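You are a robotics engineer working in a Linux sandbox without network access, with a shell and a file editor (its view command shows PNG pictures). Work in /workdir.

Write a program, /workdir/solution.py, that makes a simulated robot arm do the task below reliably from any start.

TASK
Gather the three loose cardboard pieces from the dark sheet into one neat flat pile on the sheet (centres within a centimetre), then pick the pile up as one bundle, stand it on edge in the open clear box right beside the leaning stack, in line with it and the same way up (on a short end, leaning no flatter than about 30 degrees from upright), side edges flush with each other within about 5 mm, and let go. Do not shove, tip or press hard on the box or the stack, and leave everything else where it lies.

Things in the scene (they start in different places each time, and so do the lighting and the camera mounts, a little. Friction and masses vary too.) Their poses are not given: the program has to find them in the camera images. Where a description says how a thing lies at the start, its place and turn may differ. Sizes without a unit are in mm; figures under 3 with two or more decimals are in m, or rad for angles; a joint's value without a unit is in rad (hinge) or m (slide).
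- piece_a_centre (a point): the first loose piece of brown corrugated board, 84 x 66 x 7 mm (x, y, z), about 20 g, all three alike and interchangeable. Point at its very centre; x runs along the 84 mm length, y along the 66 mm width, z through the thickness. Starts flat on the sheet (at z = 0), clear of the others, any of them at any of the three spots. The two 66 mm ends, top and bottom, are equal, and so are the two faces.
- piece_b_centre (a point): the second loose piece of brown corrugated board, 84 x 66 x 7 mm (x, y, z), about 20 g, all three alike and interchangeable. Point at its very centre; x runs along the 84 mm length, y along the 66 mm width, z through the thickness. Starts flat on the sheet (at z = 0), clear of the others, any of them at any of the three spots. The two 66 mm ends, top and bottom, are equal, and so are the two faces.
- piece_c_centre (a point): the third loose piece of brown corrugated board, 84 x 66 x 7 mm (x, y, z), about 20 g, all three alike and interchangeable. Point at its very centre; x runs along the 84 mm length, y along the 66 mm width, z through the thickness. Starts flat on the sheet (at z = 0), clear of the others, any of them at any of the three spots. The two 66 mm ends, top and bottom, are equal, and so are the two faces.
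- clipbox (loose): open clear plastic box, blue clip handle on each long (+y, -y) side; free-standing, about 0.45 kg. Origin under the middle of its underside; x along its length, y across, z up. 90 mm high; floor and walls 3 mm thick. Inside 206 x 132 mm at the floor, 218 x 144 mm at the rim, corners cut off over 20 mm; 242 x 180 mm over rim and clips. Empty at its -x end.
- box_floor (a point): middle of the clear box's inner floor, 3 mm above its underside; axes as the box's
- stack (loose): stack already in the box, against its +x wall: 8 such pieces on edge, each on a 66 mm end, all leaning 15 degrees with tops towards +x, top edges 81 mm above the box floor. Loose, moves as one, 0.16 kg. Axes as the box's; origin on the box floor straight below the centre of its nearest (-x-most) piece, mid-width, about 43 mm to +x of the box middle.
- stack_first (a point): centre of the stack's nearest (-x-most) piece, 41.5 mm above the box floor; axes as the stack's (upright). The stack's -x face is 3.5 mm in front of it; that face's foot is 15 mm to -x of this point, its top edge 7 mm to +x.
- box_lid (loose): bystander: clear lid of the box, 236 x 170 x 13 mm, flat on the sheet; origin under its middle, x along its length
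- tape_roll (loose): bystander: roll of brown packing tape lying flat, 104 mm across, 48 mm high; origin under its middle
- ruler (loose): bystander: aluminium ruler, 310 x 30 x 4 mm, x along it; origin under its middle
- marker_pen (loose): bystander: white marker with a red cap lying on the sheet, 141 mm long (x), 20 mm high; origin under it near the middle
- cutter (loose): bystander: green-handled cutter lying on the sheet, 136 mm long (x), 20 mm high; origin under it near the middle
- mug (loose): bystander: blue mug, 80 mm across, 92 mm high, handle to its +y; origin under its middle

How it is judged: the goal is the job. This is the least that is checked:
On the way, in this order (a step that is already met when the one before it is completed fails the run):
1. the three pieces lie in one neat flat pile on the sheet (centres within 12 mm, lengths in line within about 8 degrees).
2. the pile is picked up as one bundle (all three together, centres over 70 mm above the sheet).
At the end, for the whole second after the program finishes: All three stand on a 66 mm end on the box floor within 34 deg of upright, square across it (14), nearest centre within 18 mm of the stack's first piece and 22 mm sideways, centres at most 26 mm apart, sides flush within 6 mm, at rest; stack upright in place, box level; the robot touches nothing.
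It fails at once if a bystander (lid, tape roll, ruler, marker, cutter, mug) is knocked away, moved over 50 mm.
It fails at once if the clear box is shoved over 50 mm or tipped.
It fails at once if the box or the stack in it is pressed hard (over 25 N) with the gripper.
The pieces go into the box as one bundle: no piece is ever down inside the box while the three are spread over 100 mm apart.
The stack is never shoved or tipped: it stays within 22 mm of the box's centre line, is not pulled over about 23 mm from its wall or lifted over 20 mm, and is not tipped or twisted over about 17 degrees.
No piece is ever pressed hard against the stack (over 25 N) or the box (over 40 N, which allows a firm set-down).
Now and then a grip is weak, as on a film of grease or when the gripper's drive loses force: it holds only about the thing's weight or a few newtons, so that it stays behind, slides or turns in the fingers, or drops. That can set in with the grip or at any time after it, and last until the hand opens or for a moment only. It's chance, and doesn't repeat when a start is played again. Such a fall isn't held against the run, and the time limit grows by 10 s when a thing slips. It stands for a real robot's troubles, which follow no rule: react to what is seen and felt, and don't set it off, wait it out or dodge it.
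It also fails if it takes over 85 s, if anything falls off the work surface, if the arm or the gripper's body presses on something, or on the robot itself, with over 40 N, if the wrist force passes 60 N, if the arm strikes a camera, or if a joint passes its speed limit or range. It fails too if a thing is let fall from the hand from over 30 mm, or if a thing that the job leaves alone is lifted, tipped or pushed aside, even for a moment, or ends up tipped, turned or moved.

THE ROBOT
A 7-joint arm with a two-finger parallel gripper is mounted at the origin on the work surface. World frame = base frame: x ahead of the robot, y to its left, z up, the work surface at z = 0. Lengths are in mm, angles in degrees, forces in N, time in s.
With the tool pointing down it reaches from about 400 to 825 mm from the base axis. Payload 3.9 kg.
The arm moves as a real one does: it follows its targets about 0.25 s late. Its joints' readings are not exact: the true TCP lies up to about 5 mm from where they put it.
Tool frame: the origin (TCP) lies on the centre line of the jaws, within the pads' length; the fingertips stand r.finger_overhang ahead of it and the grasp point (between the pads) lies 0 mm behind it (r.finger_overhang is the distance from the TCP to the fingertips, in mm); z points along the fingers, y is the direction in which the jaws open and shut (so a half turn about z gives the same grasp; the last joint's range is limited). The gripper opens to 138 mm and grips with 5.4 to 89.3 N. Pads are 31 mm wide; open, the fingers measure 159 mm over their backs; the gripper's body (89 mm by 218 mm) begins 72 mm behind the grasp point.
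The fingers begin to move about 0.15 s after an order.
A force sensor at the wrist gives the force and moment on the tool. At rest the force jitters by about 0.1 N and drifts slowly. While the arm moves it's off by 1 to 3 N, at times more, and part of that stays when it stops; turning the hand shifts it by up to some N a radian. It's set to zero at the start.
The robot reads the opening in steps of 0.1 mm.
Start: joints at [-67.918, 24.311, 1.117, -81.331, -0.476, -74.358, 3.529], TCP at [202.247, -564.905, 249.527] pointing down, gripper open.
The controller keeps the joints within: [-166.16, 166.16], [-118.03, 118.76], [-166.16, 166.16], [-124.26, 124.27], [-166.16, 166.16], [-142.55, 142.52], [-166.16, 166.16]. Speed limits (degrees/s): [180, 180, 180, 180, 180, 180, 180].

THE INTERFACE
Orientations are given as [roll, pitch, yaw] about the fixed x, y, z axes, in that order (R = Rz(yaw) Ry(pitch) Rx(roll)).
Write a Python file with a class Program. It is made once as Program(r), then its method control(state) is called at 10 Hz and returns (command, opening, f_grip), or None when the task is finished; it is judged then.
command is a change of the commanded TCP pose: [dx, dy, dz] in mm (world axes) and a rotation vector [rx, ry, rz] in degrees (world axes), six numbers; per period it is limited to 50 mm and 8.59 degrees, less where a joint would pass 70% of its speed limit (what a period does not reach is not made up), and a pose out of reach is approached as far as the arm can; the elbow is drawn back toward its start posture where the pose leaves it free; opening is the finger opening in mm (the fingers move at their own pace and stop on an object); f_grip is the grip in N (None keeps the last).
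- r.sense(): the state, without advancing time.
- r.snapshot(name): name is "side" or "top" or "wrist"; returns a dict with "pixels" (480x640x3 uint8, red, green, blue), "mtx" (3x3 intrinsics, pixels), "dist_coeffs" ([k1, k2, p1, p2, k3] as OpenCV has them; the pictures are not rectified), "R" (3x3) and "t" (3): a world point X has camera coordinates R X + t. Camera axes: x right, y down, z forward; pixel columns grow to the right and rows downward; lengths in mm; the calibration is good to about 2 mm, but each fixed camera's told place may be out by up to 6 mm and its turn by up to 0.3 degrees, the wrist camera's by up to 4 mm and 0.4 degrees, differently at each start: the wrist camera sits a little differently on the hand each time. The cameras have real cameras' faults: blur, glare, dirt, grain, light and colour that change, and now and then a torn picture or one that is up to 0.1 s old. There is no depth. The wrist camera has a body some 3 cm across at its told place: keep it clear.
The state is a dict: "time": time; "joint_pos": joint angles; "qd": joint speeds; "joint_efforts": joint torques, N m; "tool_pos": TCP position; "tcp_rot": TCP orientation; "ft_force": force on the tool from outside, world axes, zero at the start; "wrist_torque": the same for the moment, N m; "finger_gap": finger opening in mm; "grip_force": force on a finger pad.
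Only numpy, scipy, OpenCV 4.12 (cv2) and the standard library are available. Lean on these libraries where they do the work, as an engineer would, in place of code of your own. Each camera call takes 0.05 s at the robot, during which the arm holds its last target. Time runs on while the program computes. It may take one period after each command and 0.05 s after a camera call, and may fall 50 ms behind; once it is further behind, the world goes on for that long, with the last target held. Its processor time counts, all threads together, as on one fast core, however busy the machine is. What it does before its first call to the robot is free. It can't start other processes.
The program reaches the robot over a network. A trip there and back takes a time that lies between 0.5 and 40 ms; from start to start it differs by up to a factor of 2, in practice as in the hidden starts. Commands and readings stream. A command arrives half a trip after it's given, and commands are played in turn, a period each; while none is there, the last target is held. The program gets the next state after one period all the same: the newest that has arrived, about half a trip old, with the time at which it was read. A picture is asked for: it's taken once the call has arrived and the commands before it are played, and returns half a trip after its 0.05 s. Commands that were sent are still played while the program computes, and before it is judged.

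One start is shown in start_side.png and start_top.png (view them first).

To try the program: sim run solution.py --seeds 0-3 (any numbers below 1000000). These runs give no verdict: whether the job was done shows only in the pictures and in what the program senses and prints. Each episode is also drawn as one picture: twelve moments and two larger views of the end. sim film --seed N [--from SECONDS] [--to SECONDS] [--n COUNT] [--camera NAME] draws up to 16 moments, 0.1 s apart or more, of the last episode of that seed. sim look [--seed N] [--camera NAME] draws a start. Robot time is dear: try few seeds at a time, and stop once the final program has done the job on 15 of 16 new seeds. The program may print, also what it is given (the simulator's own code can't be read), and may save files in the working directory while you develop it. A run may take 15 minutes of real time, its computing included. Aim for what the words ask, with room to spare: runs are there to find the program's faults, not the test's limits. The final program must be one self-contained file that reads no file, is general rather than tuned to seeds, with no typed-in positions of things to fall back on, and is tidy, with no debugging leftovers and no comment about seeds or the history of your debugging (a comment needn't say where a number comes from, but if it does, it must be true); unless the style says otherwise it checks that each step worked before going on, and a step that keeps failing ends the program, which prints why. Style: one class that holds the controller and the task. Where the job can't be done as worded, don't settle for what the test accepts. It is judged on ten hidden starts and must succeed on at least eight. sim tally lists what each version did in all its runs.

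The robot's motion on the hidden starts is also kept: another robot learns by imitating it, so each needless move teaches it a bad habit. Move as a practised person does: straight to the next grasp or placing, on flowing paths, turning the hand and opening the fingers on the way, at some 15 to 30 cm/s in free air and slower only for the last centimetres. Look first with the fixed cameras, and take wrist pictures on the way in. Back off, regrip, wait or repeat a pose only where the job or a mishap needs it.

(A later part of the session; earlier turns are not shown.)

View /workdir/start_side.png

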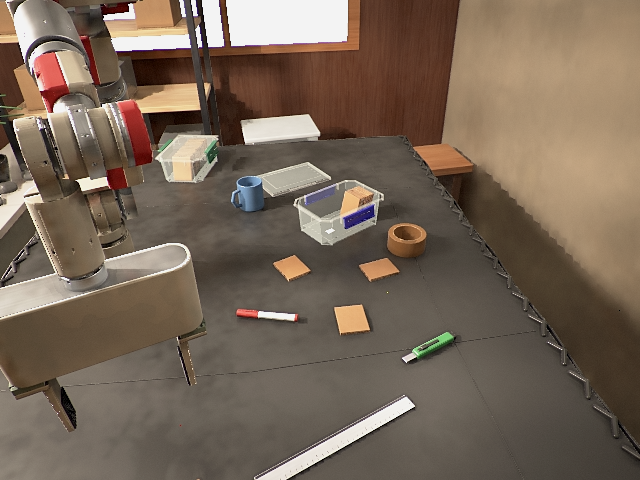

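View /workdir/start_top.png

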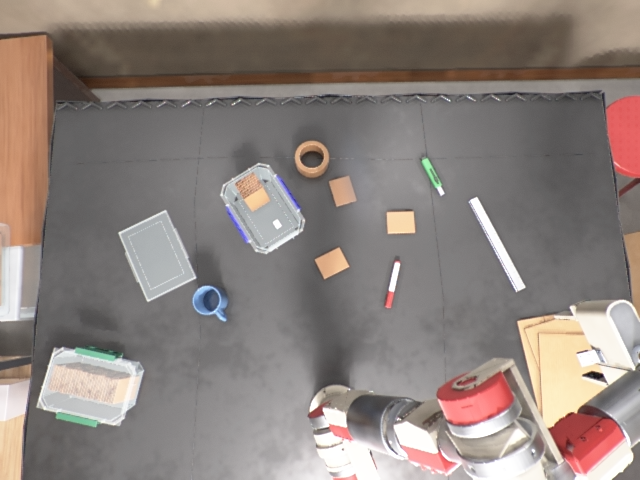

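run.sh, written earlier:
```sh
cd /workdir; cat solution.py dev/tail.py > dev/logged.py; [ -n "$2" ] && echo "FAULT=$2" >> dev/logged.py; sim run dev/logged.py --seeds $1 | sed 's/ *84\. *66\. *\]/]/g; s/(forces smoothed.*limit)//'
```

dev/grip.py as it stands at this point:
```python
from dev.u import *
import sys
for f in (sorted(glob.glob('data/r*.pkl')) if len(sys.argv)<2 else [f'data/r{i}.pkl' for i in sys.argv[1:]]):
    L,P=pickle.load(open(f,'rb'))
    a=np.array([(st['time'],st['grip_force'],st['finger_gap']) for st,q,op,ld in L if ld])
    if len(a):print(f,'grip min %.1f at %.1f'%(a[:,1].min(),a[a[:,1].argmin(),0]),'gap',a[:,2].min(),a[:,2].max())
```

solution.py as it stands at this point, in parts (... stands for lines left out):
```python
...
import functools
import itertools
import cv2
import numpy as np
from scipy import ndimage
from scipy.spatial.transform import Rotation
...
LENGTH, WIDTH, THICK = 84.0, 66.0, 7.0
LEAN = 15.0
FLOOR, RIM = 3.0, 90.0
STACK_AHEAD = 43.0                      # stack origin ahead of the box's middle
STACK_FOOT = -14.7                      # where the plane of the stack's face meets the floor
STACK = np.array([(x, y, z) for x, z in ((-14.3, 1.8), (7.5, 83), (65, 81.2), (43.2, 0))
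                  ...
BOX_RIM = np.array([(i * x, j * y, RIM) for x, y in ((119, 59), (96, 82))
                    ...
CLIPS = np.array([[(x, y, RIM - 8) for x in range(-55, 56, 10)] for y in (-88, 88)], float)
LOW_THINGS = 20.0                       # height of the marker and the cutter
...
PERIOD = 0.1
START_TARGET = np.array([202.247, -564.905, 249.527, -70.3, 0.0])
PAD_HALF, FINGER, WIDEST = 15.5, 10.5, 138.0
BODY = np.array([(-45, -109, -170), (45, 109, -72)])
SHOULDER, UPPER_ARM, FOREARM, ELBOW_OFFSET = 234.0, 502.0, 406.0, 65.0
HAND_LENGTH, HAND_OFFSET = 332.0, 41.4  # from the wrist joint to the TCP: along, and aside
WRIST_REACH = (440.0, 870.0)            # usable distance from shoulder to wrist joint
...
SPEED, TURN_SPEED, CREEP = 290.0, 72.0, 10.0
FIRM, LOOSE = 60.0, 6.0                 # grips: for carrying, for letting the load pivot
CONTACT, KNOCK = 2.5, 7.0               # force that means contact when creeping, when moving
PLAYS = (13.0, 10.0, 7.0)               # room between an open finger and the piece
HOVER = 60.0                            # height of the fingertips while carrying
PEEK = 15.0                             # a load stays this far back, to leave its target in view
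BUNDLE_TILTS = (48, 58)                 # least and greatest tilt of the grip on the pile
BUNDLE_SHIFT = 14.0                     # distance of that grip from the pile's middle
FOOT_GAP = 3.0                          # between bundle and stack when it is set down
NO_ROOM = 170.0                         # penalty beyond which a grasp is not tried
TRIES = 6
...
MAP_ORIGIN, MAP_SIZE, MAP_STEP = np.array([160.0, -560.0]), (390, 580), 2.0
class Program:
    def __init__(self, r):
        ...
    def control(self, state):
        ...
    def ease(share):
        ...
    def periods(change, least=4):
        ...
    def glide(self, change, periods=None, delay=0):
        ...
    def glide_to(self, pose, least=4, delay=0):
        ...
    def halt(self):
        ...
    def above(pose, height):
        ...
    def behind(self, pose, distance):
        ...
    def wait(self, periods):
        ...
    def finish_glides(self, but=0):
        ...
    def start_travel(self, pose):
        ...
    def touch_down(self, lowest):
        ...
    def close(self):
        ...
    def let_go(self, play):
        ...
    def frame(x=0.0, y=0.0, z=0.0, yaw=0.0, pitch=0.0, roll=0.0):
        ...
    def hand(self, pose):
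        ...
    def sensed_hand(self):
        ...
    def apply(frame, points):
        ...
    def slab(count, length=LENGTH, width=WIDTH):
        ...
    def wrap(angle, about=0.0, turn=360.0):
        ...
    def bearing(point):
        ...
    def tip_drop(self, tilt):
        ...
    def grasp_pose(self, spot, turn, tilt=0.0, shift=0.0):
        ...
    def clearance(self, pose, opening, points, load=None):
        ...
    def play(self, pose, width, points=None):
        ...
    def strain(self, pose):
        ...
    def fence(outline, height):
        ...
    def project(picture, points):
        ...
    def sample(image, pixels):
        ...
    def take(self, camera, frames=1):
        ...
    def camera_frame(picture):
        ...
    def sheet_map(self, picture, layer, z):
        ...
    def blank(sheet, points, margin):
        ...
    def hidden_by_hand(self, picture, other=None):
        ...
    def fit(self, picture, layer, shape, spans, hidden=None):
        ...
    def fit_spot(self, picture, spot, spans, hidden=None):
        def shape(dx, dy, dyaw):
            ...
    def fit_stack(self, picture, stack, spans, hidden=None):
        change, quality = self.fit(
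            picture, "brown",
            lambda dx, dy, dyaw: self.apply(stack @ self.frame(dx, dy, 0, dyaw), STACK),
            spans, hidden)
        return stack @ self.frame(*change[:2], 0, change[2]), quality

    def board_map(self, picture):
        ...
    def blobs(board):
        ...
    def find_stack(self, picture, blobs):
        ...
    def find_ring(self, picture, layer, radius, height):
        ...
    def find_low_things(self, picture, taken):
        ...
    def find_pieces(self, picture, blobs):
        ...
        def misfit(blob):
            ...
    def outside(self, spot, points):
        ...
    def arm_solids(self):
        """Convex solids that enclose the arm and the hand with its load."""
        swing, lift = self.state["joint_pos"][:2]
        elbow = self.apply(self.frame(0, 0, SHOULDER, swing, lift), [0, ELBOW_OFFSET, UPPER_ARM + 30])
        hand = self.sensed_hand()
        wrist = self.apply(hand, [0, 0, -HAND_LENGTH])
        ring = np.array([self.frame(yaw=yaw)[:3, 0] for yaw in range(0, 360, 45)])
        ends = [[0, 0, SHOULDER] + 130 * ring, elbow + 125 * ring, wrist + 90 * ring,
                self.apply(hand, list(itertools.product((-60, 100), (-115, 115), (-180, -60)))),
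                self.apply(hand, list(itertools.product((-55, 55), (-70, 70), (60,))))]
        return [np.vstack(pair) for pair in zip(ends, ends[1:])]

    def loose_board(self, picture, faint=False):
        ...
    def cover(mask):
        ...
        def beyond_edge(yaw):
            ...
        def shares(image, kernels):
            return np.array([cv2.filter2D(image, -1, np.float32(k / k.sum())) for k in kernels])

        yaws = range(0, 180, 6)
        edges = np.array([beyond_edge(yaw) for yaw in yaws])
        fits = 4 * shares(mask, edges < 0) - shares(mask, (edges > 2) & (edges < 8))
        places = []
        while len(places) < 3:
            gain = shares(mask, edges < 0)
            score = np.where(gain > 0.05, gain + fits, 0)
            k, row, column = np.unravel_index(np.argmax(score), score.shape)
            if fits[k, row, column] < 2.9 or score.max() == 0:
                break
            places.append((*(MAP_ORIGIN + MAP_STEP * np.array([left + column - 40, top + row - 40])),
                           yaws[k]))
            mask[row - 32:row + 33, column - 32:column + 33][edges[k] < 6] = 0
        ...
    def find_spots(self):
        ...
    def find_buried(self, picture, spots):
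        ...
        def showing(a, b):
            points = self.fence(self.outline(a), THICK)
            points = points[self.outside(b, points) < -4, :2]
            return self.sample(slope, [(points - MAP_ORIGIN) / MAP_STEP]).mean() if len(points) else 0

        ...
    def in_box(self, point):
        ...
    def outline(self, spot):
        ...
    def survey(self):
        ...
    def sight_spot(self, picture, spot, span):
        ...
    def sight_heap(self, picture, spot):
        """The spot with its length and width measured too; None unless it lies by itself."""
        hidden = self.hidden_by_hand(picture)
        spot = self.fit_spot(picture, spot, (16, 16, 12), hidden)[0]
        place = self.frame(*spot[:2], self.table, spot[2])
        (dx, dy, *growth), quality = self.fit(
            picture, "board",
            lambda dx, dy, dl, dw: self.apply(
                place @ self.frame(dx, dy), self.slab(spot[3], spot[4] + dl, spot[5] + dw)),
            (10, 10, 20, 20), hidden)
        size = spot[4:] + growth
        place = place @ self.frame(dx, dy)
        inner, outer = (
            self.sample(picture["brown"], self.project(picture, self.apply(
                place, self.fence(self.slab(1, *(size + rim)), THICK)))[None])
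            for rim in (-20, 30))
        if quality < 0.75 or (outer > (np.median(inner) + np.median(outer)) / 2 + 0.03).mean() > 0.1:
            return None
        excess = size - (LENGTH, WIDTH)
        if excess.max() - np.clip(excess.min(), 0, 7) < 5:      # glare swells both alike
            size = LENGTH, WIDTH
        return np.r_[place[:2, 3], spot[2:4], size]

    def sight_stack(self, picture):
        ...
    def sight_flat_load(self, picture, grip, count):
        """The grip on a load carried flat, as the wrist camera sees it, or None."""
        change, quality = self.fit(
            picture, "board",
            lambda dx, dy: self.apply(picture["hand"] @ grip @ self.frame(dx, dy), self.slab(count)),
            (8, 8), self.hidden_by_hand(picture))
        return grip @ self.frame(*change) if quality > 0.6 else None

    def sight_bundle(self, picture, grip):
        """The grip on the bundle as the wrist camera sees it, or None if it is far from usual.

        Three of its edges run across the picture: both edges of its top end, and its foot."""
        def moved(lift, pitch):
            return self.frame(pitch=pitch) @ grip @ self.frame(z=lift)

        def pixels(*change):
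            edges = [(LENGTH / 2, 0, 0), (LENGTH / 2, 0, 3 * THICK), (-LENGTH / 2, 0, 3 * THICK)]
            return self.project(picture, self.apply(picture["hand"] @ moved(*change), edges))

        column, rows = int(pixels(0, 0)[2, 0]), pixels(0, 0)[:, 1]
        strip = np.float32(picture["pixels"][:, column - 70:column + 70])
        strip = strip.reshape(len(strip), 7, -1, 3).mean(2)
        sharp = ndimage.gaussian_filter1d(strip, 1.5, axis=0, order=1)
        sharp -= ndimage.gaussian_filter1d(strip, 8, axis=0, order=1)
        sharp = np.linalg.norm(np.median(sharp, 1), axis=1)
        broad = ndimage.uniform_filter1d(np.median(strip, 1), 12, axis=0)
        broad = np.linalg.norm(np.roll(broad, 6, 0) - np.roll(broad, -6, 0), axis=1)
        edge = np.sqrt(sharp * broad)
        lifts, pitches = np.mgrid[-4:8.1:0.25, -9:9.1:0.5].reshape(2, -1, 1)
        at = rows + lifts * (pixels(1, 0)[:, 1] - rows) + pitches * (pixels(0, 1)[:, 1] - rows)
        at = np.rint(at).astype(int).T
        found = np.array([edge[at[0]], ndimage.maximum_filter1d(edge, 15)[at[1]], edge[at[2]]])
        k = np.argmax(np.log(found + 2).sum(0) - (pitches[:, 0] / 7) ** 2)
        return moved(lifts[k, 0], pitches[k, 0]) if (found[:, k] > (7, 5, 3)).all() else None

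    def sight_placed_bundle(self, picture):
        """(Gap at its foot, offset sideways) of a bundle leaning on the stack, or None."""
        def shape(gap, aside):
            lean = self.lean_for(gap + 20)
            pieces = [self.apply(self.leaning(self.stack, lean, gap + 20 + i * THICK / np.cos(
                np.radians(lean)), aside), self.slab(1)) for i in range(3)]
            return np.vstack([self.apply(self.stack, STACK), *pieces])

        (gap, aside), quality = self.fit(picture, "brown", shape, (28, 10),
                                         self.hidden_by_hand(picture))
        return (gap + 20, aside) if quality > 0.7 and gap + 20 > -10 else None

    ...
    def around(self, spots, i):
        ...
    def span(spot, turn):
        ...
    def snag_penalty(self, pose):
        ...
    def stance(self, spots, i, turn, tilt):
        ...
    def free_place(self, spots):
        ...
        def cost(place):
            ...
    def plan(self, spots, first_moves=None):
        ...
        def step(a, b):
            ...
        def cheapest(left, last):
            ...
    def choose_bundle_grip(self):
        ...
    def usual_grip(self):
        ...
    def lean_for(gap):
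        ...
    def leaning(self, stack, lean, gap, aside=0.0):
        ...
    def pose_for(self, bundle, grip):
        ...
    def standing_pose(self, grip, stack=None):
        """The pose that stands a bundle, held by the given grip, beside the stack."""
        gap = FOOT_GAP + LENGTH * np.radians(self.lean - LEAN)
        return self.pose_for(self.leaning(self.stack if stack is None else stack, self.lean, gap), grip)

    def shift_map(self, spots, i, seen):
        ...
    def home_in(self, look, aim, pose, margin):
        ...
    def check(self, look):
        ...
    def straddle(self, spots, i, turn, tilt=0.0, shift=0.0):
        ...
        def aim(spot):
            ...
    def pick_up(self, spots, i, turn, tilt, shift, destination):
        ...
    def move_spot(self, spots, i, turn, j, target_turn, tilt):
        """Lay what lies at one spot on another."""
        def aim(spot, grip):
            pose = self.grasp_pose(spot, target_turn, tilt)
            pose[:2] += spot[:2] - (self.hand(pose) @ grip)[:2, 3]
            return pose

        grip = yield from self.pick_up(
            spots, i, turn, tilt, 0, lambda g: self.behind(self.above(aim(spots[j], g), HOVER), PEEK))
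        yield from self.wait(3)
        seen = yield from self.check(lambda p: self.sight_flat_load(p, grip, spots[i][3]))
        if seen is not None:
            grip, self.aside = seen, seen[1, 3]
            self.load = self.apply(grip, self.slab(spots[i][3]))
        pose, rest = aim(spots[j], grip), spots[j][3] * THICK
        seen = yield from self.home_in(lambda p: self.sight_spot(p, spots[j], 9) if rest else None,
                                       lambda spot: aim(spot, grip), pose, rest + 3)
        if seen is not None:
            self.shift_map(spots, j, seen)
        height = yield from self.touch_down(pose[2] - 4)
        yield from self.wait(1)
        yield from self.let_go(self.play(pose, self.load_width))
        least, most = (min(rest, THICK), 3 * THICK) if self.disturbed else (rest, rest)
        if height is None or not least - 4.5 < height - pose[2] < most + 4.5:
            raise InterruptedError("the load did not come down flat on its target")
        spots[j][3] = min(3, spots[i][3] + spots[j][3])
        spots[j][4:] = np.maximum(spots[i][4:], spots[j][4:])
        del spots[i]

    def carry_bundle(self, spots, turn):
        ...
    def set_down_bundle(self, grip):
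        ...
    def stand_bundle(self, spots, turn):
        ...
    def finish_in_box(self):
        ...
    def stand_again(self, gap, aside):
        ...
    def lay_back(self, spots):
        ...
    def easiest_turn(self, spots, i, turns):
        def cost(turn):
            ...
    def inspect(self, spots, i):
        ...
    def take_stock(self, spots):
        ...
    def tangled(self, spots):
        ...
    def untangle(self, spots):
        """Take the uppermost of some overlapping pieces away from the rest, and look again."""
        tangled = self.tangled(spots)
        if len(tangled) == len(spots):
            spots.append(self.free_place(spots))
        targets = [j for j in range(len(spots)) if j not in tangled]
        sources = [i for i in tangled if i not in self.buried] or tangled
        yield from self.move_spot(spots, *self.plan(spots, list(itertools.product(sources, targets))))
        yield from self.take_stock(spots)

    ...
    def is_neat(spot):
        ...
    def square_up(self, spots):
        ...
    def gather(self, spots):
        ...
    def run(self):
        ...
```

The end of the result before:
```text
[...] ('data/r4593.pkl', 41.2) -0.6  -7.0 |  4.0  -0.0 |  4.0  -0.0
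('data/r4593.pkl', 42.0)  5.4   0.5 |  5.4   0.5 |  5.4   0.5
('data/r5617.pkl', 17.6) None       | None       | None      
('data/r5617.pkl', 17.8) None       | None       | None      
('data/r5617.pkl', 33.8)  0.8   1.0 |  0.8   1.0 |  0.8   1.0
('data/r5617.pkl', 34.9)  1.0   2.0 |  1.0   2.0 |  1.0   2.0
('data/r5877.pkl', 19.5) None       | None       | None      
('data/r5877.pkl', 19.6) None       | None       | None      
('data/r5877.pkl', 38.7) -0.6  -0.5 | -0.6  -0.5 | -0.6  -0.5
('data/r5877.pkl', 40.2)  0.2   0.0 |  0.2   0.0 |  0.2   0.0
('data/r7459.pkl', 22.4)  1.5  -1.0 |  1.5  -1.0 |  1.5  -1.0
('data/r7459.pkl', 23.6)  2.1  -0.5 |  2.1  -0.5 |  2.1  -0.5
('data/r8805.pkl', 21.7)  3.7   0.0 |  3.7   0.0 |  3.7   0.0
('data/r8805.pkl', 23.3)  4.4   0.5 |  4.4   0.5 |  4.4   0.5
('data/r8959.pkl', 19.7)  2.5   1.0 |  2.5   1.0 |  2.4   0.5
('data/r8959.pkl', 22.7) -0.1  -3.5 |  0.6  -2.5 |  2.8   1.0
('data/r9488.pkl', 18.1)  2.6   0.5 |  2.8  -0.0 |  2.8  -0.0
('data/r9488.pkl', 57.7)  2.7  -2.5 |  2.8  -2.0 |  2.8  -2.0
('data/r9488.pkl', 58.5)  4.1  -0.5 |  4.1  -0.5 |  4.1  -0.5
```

```bash
cd /workdir && python3 - <<'E'
s=open('solution.py').read()
def rep(a,b):
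    global s
    assert s.count(a)==1,(s.count(a),a)
    s=s.replace(a,b)
rep("(pitches[:, 0] / 7)","(pitches[:, 0] / 4)")
rep('''        elbow = self.apply(self.frame(0, 0, SHOULDER, swing, lift), [0, ELBOW_OFFSET, UPPER_ARM + 30])
''','''        upper_arm = self.frame(0, 0, SHOULDER, swing, lift)
        elbow = self.apply(upper_arm, [0, ELBOW_OFFSET, UPPER_ARM + 30])
''')
rep('''            places.append((*(MAP_ORIGIN + MAP_STEP * np.array([left + column - 40, top + row - 40])),
                           yaws[k]))
''','''            cell = np.array([left + column, top + row]) - 40
            places.append((*(MAP_ORIGIN + MAP_STEP * cell), yaws[k]))
''')
rep('''            points = points[self.outside(b, points) < -4, :2]
            return self.sample(slope, [(points - MAP_ORIGIN) / MAP_STEP]).mean() if len(points) else 0
''','''            cells = (points[self.outside(b, points) < -4, :2] - MAP_ORIGIN) / MAP_STEP
            return self.sample(slope, [cells]).mean() if len(cells) else 0
''')
rep('''        if quality < 0.75 or (outer > (np.median(inner) + np.median(outer)) / 2 + 0.03).mean() > 0.1:
''','''        board_outside = outer > (np.median(inner) + np.median(outer)) / 2 + 0.03
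        if quality < 0.75 or board_outside.mean() > 0.1:
''')
rep('''        change, quality = self.fit(
            picture, "board",
            lambda dx, dy: self.apply(picture["hand"] @ grip @ self.frame(dx, dy), self.slab(count)),
            (8, 8), self.hidden_by_hand(picture))
''','''        def shape(dx, dy):
            return self.apply(picture["hand"] @ grip @ self.frame(dx, dy), self.slab(count))

        change, quality = self.fit(picture, "board", shape, (8, 8), self.hidden_by_hand(picture))
''')
rep('''        return self.pose_for(self.leaning(self.stack if stack is None else stack, self.lean, gap), grip)
''','''        bundle = self.leaning(self.stack if stack is None else stack, self.lean, gap)
        return self.pose_for(bundle, grip)
''')
rep('''            spots, i, turn, tilt, 0, lambda g: self.behind(self.above(aim(spots[j], g), HOVER), PEEK))
''','''            spots, i, turn, tilt, 0,
            lambda g: self.behind(self.above(aim(spots[j], g), HOVER), PEEK))
''')
rep('''        yield from self.move_spot(spots, *self.plan(spots, list(itertools.product(sources, targets))))
''','''        moves = list(itertools.product(sources, targets))
        yield from self.move_spot(spots, *self.plan(spots, moves))
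''')
rep('''        def shape(gap, aside):
            lean = self.lean_for(gap + 20)
            pieces = [self.apply(self.leaning(self.stack, lean, gap + 20 + i * THICK / np.cos(
                np.radians(lean)), aside), self.slab(1)) for i in range(3)]
            return np.vstack([self.apply(self.stack, STACK), *pieces])

        (gap, aside), quality = self.fit(picture, "brown", shape, (28, 10),
                                         self.hidden_by_hand(picture))
        return (gap + 20, aside) if quality > 0.7 and gap + 20 > -10 else None
''','''        def shape(extra, aside):
            lean = self.lean_for(middle + extra)
            gaps = middle + extra + np.arange(3) * THICK / np.cos(np.radians(lean))
            pieces = [self.apply(self.leaning(self.stack, lean, gap, aside), self.slab(1))
                      for gap in gaps]
            return np.vstack([self.apply(self.stack, STACK), *pieces])

        middle = 20                         # of the range of gaps that is searched
        (extra, aside), quality = self.fit(picture, "brown", shape, (28, 10),
                                           self.hidden_by_hand(picture))
        return (middle + extra, aside) if quality > 0.7 and middle + extra > -10 else None
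''')
open('solution.py','w').write(s)
E
awk 'length>100{print FILENAME":"NR": "length}' solution.py; bash dev/run.sh 100-103
```

```text
seed 100: ran (24.09 s, 0.12 s of it while the program computed)
  peaks : {'wrist_N': 10.82, 'joint_speed': 0.39}
  printed:
    ID 9314
    0.0 plan (0, 180, 1, 180, 0) [ 466.6 -269.1  163.     1.] [ 625.5 -174.6  155.9    1.] [460.8 -58.  171.5   1.]
    4.3 touch 11.6 table None err [-0.2  0.1]
    8.0 touch 18.6 table 0.6 err [ 0.8 -0.4]
    8.4 plan (0, 180, 1, 180, 0) [ 626.9 -162.9  155.2    2.] [462.2 -46.3 171.5   1.]
    9.4 touch 11.7 table 0.6 err [ 2.2 -0.5]
    13.6 touch 18.4 table 0.7 err [-0.  0.]
    14.0 plan (0, 180) [461.5 -47.4 171.4   3.]
    16.5 touch 18.4 table 0.7 err [ 0.  -0.5]
    17.7 bundle lift 2.9 pitch -0.5
    18.7 bundle lift 4.0 pitch -0.0
    21.5 touch 58.9 table -0.5 err [0.8 0.4]
    22.7 placed [ 1.4 -0.4]
    The bundle stands beside the stack.
seed 101: ran (30.32 s, 0.12 s of it while the program computed)
  peaks : {'wrist_N': 19.89, 'joint_speed': 0.31}
  printed:
    ID 6738
    0.0 plan (2, 270, 1, 270, 0) [ 396.2 -297.7  121.4    1.] [ 611.6 -164.3   45.     1.] [426.3  29.   14.7   1.]
    5.7 touch 11.4 table None err [ 0.1 -0. ]
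    9.7 touch 18.6 table 0.4 err [ 0.2 -0.9]
    10.1 plan (0, 180, 1, 0, 0) [ 395.5 -293.2  121.4    1.] [ 610.9 -159.8   44.7    2.]
    13.2 touch 11.5 table 0.4 err [ 0.2 -0.2]
    18.6 touch 25.7 table 0.5 err [-0.5 -2.3]
    19.0 plan (0, 0) [ 612.9 -166.1   44.4    3.]
    22.3 touch 18.9 table 0.5 err [0.4 3.1]
    23.5 bundle lift 3.4 pitch 0.5
    25.0 bundle lift 4.2 pitch -0.0
    27.8 touch 60.0 table -0.1 err [0.2 0.2]
    29.0 placed [ 1.4 -0.2]
    The bundle stands beside the stack.
seed 102: ran (32.38 s, 0.11 s of it while the program computed)
  peaks : {'wrist_N': 20.27, 'joint_speed': 0.43}
  printed:
    ID 2497
    0.0 plan (1, 90, 0, 270, 0) [ 383.6 -299.7   48.     1.] [510.2  61.6 167.2   1.] [ 671.5 -255.4  139.9    1.]
    6.0 touch 11.5 table None err [0.2 0.1]
    10.6 touch 18.4 table 0.5 err [ 0.1 -0.1]
    11.0 plan (1, 180, 0, 180, 0) [ 381.4 -303.2   48.8    2.] [ 669.3 -259.   139.9    1.]
    14.5 touch 11.8 table 0.5 err [ 0.2 -0.4]
    19.3 touch 25.4 table 0.8 err [0.3 0. ]
    19.7 plan (0, 180) [ 378.5 -300.8   48.8    3.]
    22.6 touch 18.2 table 0.8 err [0.2 0.1]
    23.8 bundle lift -0.7 pitch -1.0
    27.0 bundle lift -0.7 pitch -1.0
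    29.8 touch 62.3 table -0.7 err [-1.2  5.4]
    31.0 placed [ 3.2 -1.5]
    The bundle stands beside the stack.
seed 103: ran (24.38 s, 0.12 s of it while the program computed)
  peaks : {'wrist_N': 13.62, 'joint_speed': 0.33}
  printed:
    ID 9571
    0.0 plan (2, 0, 1, 180, 0) [439.2 -88.9 149.    1.] [ 540.  -194.8  182.1    1.] [ 377.  -279.9   19.3    1.]
    4.2 touch 11.7 table None err [-1.6  1.2]
    7.7 touch 18.6 table 0.7 err [ 1.3 -0.4]
    8.1 plan (1, 180, 0, 180, 0) [ 439.8 -100.2  149.     1.] [ 540.6 -206.   182.3    2.]
    9.7 touch 11.6 table 0.7 err [ 0.3 -0.8]
    13.2 touch 18.4 table 0.6 err [ 0.2 -0.1]
    13.6 plan (0, 180) [436.8 -98.6 149.    3.]
    16.4 touch 18.4 table 0.6 err [ 0.1 -0.1]
    17.6 bundle lift 2.6 pitch -0.5
    18.8 bundle lift 2.8 pitch -0.0
    21.8 touch 60.3 table -0.6 err [0.6 0.3]
    23.0 placed [3.2 1.5]
    The bundle stands beside the stack.
seed 100 drawn, picture: /workdir/pics/film_66_100.png
seed 101 drawn, picture: /workdir/pics/film_66_101.png
seed 102 drawn, picture: /workdir/pics/film_66_102.png
seed 103 drawn, picture: /workdir/pics/film_66_103.png
4 run
```

View /workdir/pics/film_66_102.png

```bash
cd /workdir && cat > dev/speed.py <<'E'
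from dev.u import *
import sys
ims=[]
for i in sys.argv[1:]:
    L,P=pickle.load(open(f'data/r{i}.pkl','rb'))
    t=np.array([s['time'] for s,*_ in L]);p=np.array([s['tool_pos'] for s,*_ in L]);g=np.array([s['finger_gap'] for s,*_ in L])
    R=Ro.from_euler('xyz',[s['tcp_rot'] for s,*_ in L],degrees=True);w=np.degrees((R[1:]*R[:-1].inv()).magnitude())/np.diff(t)
    v=np.linalg.norm(np.diff(p,axis=0),axis=1)/np.diff(t)
    im=np.full((330,1700,3),255,np.uint8)
    for k in range(34): cv2.line(im,(k*50,0),(k*50,330),(225,225,225));cv2.putText(im,str(k),(k*50,12),0,.4,(0,0,0))
    for y in (0,150,300): cv2.line(im,(0,325-y),(1700,325-y),(200,200,200))
    for tt,a,c in ((t[1:],v,(0,0,255)),(t,p[:,2],(255,0,0)),(t,g,(0,150,0)),(t[1:],w,(0,150,200))): cv2.polylines(im,[np.int32(np.c_[tt*50,325-a])],False,c,1,16)
    ims.append(im)
sheet(ims,1,'m.png')
E
python3 -m dev.speed 9314 6738 2497 9571; python3 -m dev.tr 2497 26.5 30.5 | cut -c1-190
```

View /workdir/m.png

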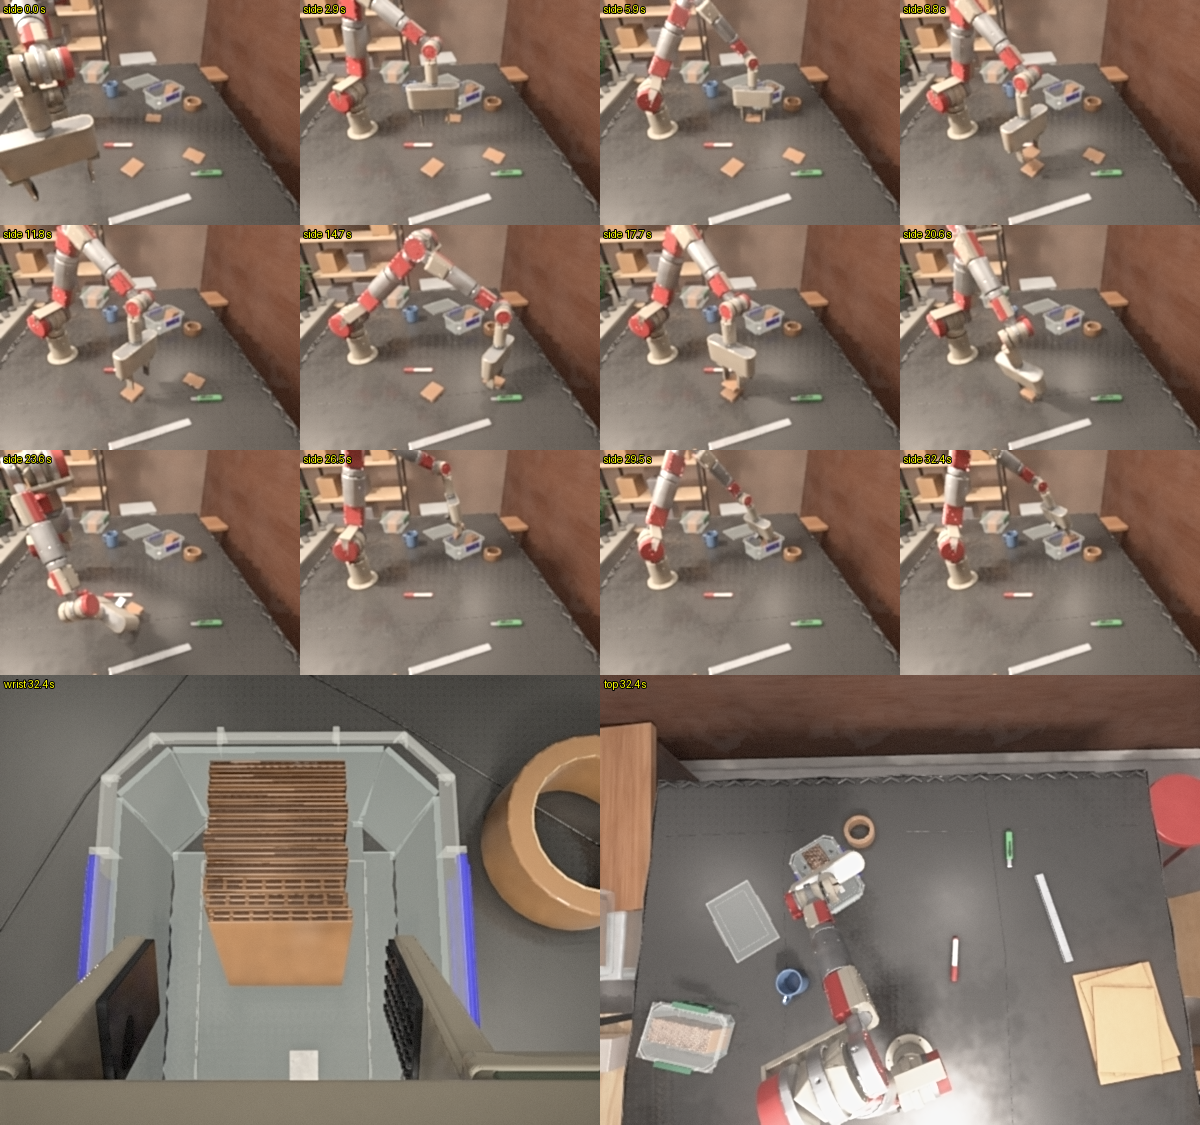

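```text
26.59 [577.  220.  205.1  19.9 -21.5] [-23.5 -42.7   1.6] [-179.4  -14.3    5.6] [ 0.2 -1.2  0.1] 50 65.7 59.9 [  -0.2   13.4   28.5 -106.7  -14.6  -48.7   29.6]
26.69 [581.3 231.  205.1  23.  -22.9] [-22.1 -38.1   1.8] [-179.4  -16.4   10. ] [-0.2 -0.4 -0.8] 50 65.7 59.9 [   0.9   13.4   28.3 -107.2  -14.8  -46.    26.4]
26.79 [585.  240.4 205.1  25.7 -24.1] [-20.  -33.3   2.8] [-179.5  -18.4   14.3] [ 0.5  0.1 -1.3] 50 65.7 59.9 [   1.8   13.4   28.1 -107.5  -14.8  -43.4   23.1]
26.89 [588.  248.2 205.1  27.9 -25.2] [-17.8 -28.4   4.6] [-179.6  -20.3   18.1] [ 0.7 -1.  -0.5] 50 65.7 59.9 [   2.5   13.4   27.8 -107.8  -14.5  -41.1   19.8]
26.99 [590.4 254.3 199.3  29.6 -26. ] [-15.8 -22.6  12. ] [-179.7  -21.9   21.5] [-0.8 -0.1 -0.2] 50 65.7 59.9 [   3.1   13.4   27.6 -107.9  -13.8  -39.    16.4]
27.15 [592.1 258.7 185.1  30.9 -26.5] [-12.2 -12.4  26.4] [-179.8  -23.9   25.6] [ 0.1  0.1 -1. ] 50 65.7 59.9 [   3.7   13.7   27.3 -108.   -12.5  -36.4   11.8]
27.25 [593.2 261.4 171.   31.6 -26.9] [-10.5  -8.6  39.3] [-179.8  -24.8   27.5] [ 0.1 -0.4 -0.5] 50 65.7 59.9 [   4.    14.    27.  -108.1  -11.8  -35.     9.6]
27.35 [593.5 262.3 165.1  31.9 -27. ] [-8.4 -3.7 39.8] [-179.8  -25.5   29.1] [ 0.4 -0.2  0.3] 50 65.7 59.9 [   4.5   14.6   26.5 -108.5  -11.3  -33.3    7.8]
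27.51 [594.  262.5 162.1  31.9 -27. ] [-6.6  2.  26.8] [-179.8  -26.2   30.9] [-1.  -0.5 -1.3] 50 65.7 60.0 [   5.7   15.9   25.3 -109.4  -11.   -30.2    5.9]
27.61 [595.4 263.5 153.6  31.9 -26.9] [-5.5  2.5 27.1] [-179.9  -26.7   31.5] [ 0.5  0.2 -0.7] 50 65.7 60.0 [   6.3   16.7   24.4 -109.9  -11.   -28.4    5.1]
27.77 [597.8 265.  140.4  31.9 -26.7] [-5.8 -0.8 28.6] [-179.9  -26.9   31.8] [-0.5 -0.4 -1.3] 50 65.7 60.0 [   7.2   17.7   22.9 -110.4  -10.8  -26.7    4.2]
27.93 [600.5 266.7 124.3  32.1 -26.6] [-6.5 -3.2 35.7] [-180.   -26.9   31.8] [ 0.1 -0.6 -0.9] 50 65.7 60.0 [   8.2   18.6   21.6 -110.6  -10.7  -25.5    3.9]
28.02 [603.2 268.2 107.1  32.2 -26.4] [-7.4 -4.1 46.4] [-179.9  -26.9   31.8] [ 0.3 -0.2 -0.1] 50 65.7 60.0 [   8.9   19.3   20.7 -110.7  -10.7  -24.6    3.8]
28.12 [605.6 269.6  91.   32.3 -26.2] [-8.2 -4.4 51.7] [-179.8  -26.8   31.7] [-0.3  0.1  0.1] 50 65.7 60.0 [   9.9   20.4   19.5 -110.8  -10.7  -23.5    3.8]
28.23 [607.6 270.9  77.8  32.3 -26.1] [-7.8 -4.5 51. ] [-179.8  -26.6   31.9] [-1.  -0.2 -0.3] 50 65.7 60.0 [  11.1   21.9   18.2 -110.9  -11.   -22.     3.8]
28.32 [608.9 271.7  69.2  32.3 -26. ] [-6.6 -4.  44.1] [-179.9  -26.5   32. ] [ 0.1 -0.4 -1.3] 50 65.7 60.0 [  12.3   23.5   16.8 -111.   -11.3  -20.3    3.8]
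28.43 [609.4 271.9  66.3  32.3 -26. ] [-4.8 -2.9 32. ] [-179.8  -26.3   32.1] [ 0.3 -0.2 -0.6] 50 65.7 60.0 [  13.5   25.2   15.4 -111.   -11.4  -18.8    3.8]
28.52 [609.4 271.9  66.3  32.3 -26. ] [-3.2 -1.8 18.9] [-179.9  -26.1   32.2] [-0.2 -0.4 -1. ] 50 65.7 60.0 [  14.5   26.6   14.2 -111.   -11.4  -17.4    3.6]
28.62 [609.4 271.9  66.3  32.3 -26. ] [-2.4 -1.4  9.1] [180.  -25.9  32.4] [-0.5 -0.2 -1.2] 50 65.7 60.0 [  15.3   27.6   13.2 -111.   -11.3  -16.5    3.3]
28.73 [609.4 271.9  66.3  32.3 -26. ] [-2.7 -1.2  3.1] [180.  -25.8  32.4] [ 0.3 -0.5 -1.1] 50 65.7 60.0 [  15.9   28.2   12.5 -111.   -10.8  -15.9    2.9]
28.82 [609.4 271.9  66.3  32.3 -26. ] [-3.2 -1.4  0. ] [-180.   -25.7   32.4] [-0.  -0.5 -1. ] 50 65.7 60.0 [  16.4   28.5   12.  -111.   -10.2  -15.6    2.4]
28.93 [609.4 271.9  66.3  32.3 -26. ] [-3.6 -1.6 -1.6] [-180.   -25.6   32.4] [-0.2 -0.7 -1. ] 50 65.7 60.0 [  16.7   28.7   11.5 -110.9   -9.6  -15.6    1.9]
29.02 [609.4 271.9  66.3  32.3 -26. ] [-1.8 -0.8 -0.7] [180.  -25.9  32.4] [ 0.5 -0.5 -0.6] 50 65.7 60.0 [  17.    28.7   11.2 -110.7   -9.   -15.5    1.3]
29.12 [609.4 271.9  65.3  32.3 -26. ] [-1.  -0.4  0.6] [180.  -25.9  32.3] [ 0.1 -0.3 -0.9] 50 65.7 60.0 [  17.3   28.8   10.8 -110.5   -8.4  -15.5    0.8]
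29.23 [609.4 271.9  64.3  32.3 -26. ] [-0.4 -0.2  1.9] [180.  -26.   32.3] [ 0.2 -0.3 -0.5] 50 65.7 60.0 [  17.5   28.8   10.5 -110.3   -7.8  -15.5    0.3]
29.32 [609.4 271.9  63.3  32.3 -26. ] [-0.1 -0.   2.7] [180.  -26.   32.3] [ 0.2 -0.2 -0.8] 50 65.7 60.0 [  17.7   28.9   10.2 -110.2   -7.2  -15.5   -0.3]
29.43 [609.4 271.9  62.3  32.3 -26. ] [-0.3  0.   3. ] [-180.   -26.    32.3] [ 0.1 -0.3 -1.1] 50 65.7 60.0 [  18.    29.     9.9 -110.1   -6.7  -15.5   -0.7]
29.52 [609.4 271.9  61.3  32.3 -26. ] [-0.5  0.6  3.1] [-180.   -26.    32.4] [ 0.3 -0.5 -1. ] 50 65.7 60.0 [  18.2   29.1    9.6 -110.1   -6.2  -15.4   -1.2]
29.62 [609.4 271.9  60.3  32.3 -26. ] [-0.8  1.8  3.3] [-179.9  -26.    32.4] [ 0.2 -0.3 -0.5] 50 65.7 60.0 [  18.5   29.2    9.4 -110.    -5.7  -15.3   -1.7]
29.73 [609.4 271.9  60.3  32.3 -26. ] [-1.4  3.9  2.3] [-179.8  -26.    32.6] [-0.1 -0.7 -0.2] 50 65.7 59.9 [  18.7   29.3    9.3 -109.9   -5.2  -15.2   -2.1]
29.82 [609.4 271.9  63.3  32.3 -26. ] [-1.2  5.4 -1. ] [-179.9  -26.1   32.9] [-0.5  0.1  2. ] 50 65.7 59.9 [  19.    29.4    9.  -109.8   -4.7  -15.1   -2.8]
29.93 [609.4 271.9  63.3  32.3 -26. ] [-0.2  4.6 -1.1] [-179.9  -26.2   32.8] [-0.4  0.6  2.8] 79 65.7 60.0 [  19.2   29.5    8.7 -109.7   -4.2  -15.    -3.2]
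30.02 [609.4 271.9  63.3  32.3 -26. ] [ 0.4  3.1 -1. ] [-180.   -26.3   32.6] [0.  0.4 1.6] 79 65.7 60.0 [  19.4   29.5    8.3 -109.7   -3.8  -15.    -3.5]
30.12 [609.4 271.9  63.3  32.3 -26. ] [ 0.4  1.2 -1.2] [180.  -26.1  32.4] [0.  0.2 0. ] 79 70.2 0.0 [  19.5   29.5    8.  -109.6   -3.3  -15.1   -3.9]
30.23 [608.3 271.3  67.4  32.3 -26. ] [ 1.   0.1 -5.7] [180.  -26.   32.3] [-0.1 -0.4 -0.5] 80 78.5 0.0 [  19.6   29.5    7.7 -109.6   -2.9  -15.3   -4.3]
30.32 [605.4 269.3  79.   32.3 -26.2] [  4.3   1.5 -16.8] [180.  -26.   32.2] [ 0.  -0.4 -0.2] 80 79.6 0.0 [  19.7   29.5    7.5 -109.5   -2.5  -15.4   -4.6]
30.43 [601.2 266.6  95.7  32.3 -26.4] [  7.8   4.2 -33.6] [-180.   -25.8   32.2] [ 0.3 -0.3 -0.1] 80 79.9 0.0 [  19.9   29.5    7.3 -109.4   -2.1  -15.6   -5. ]
```

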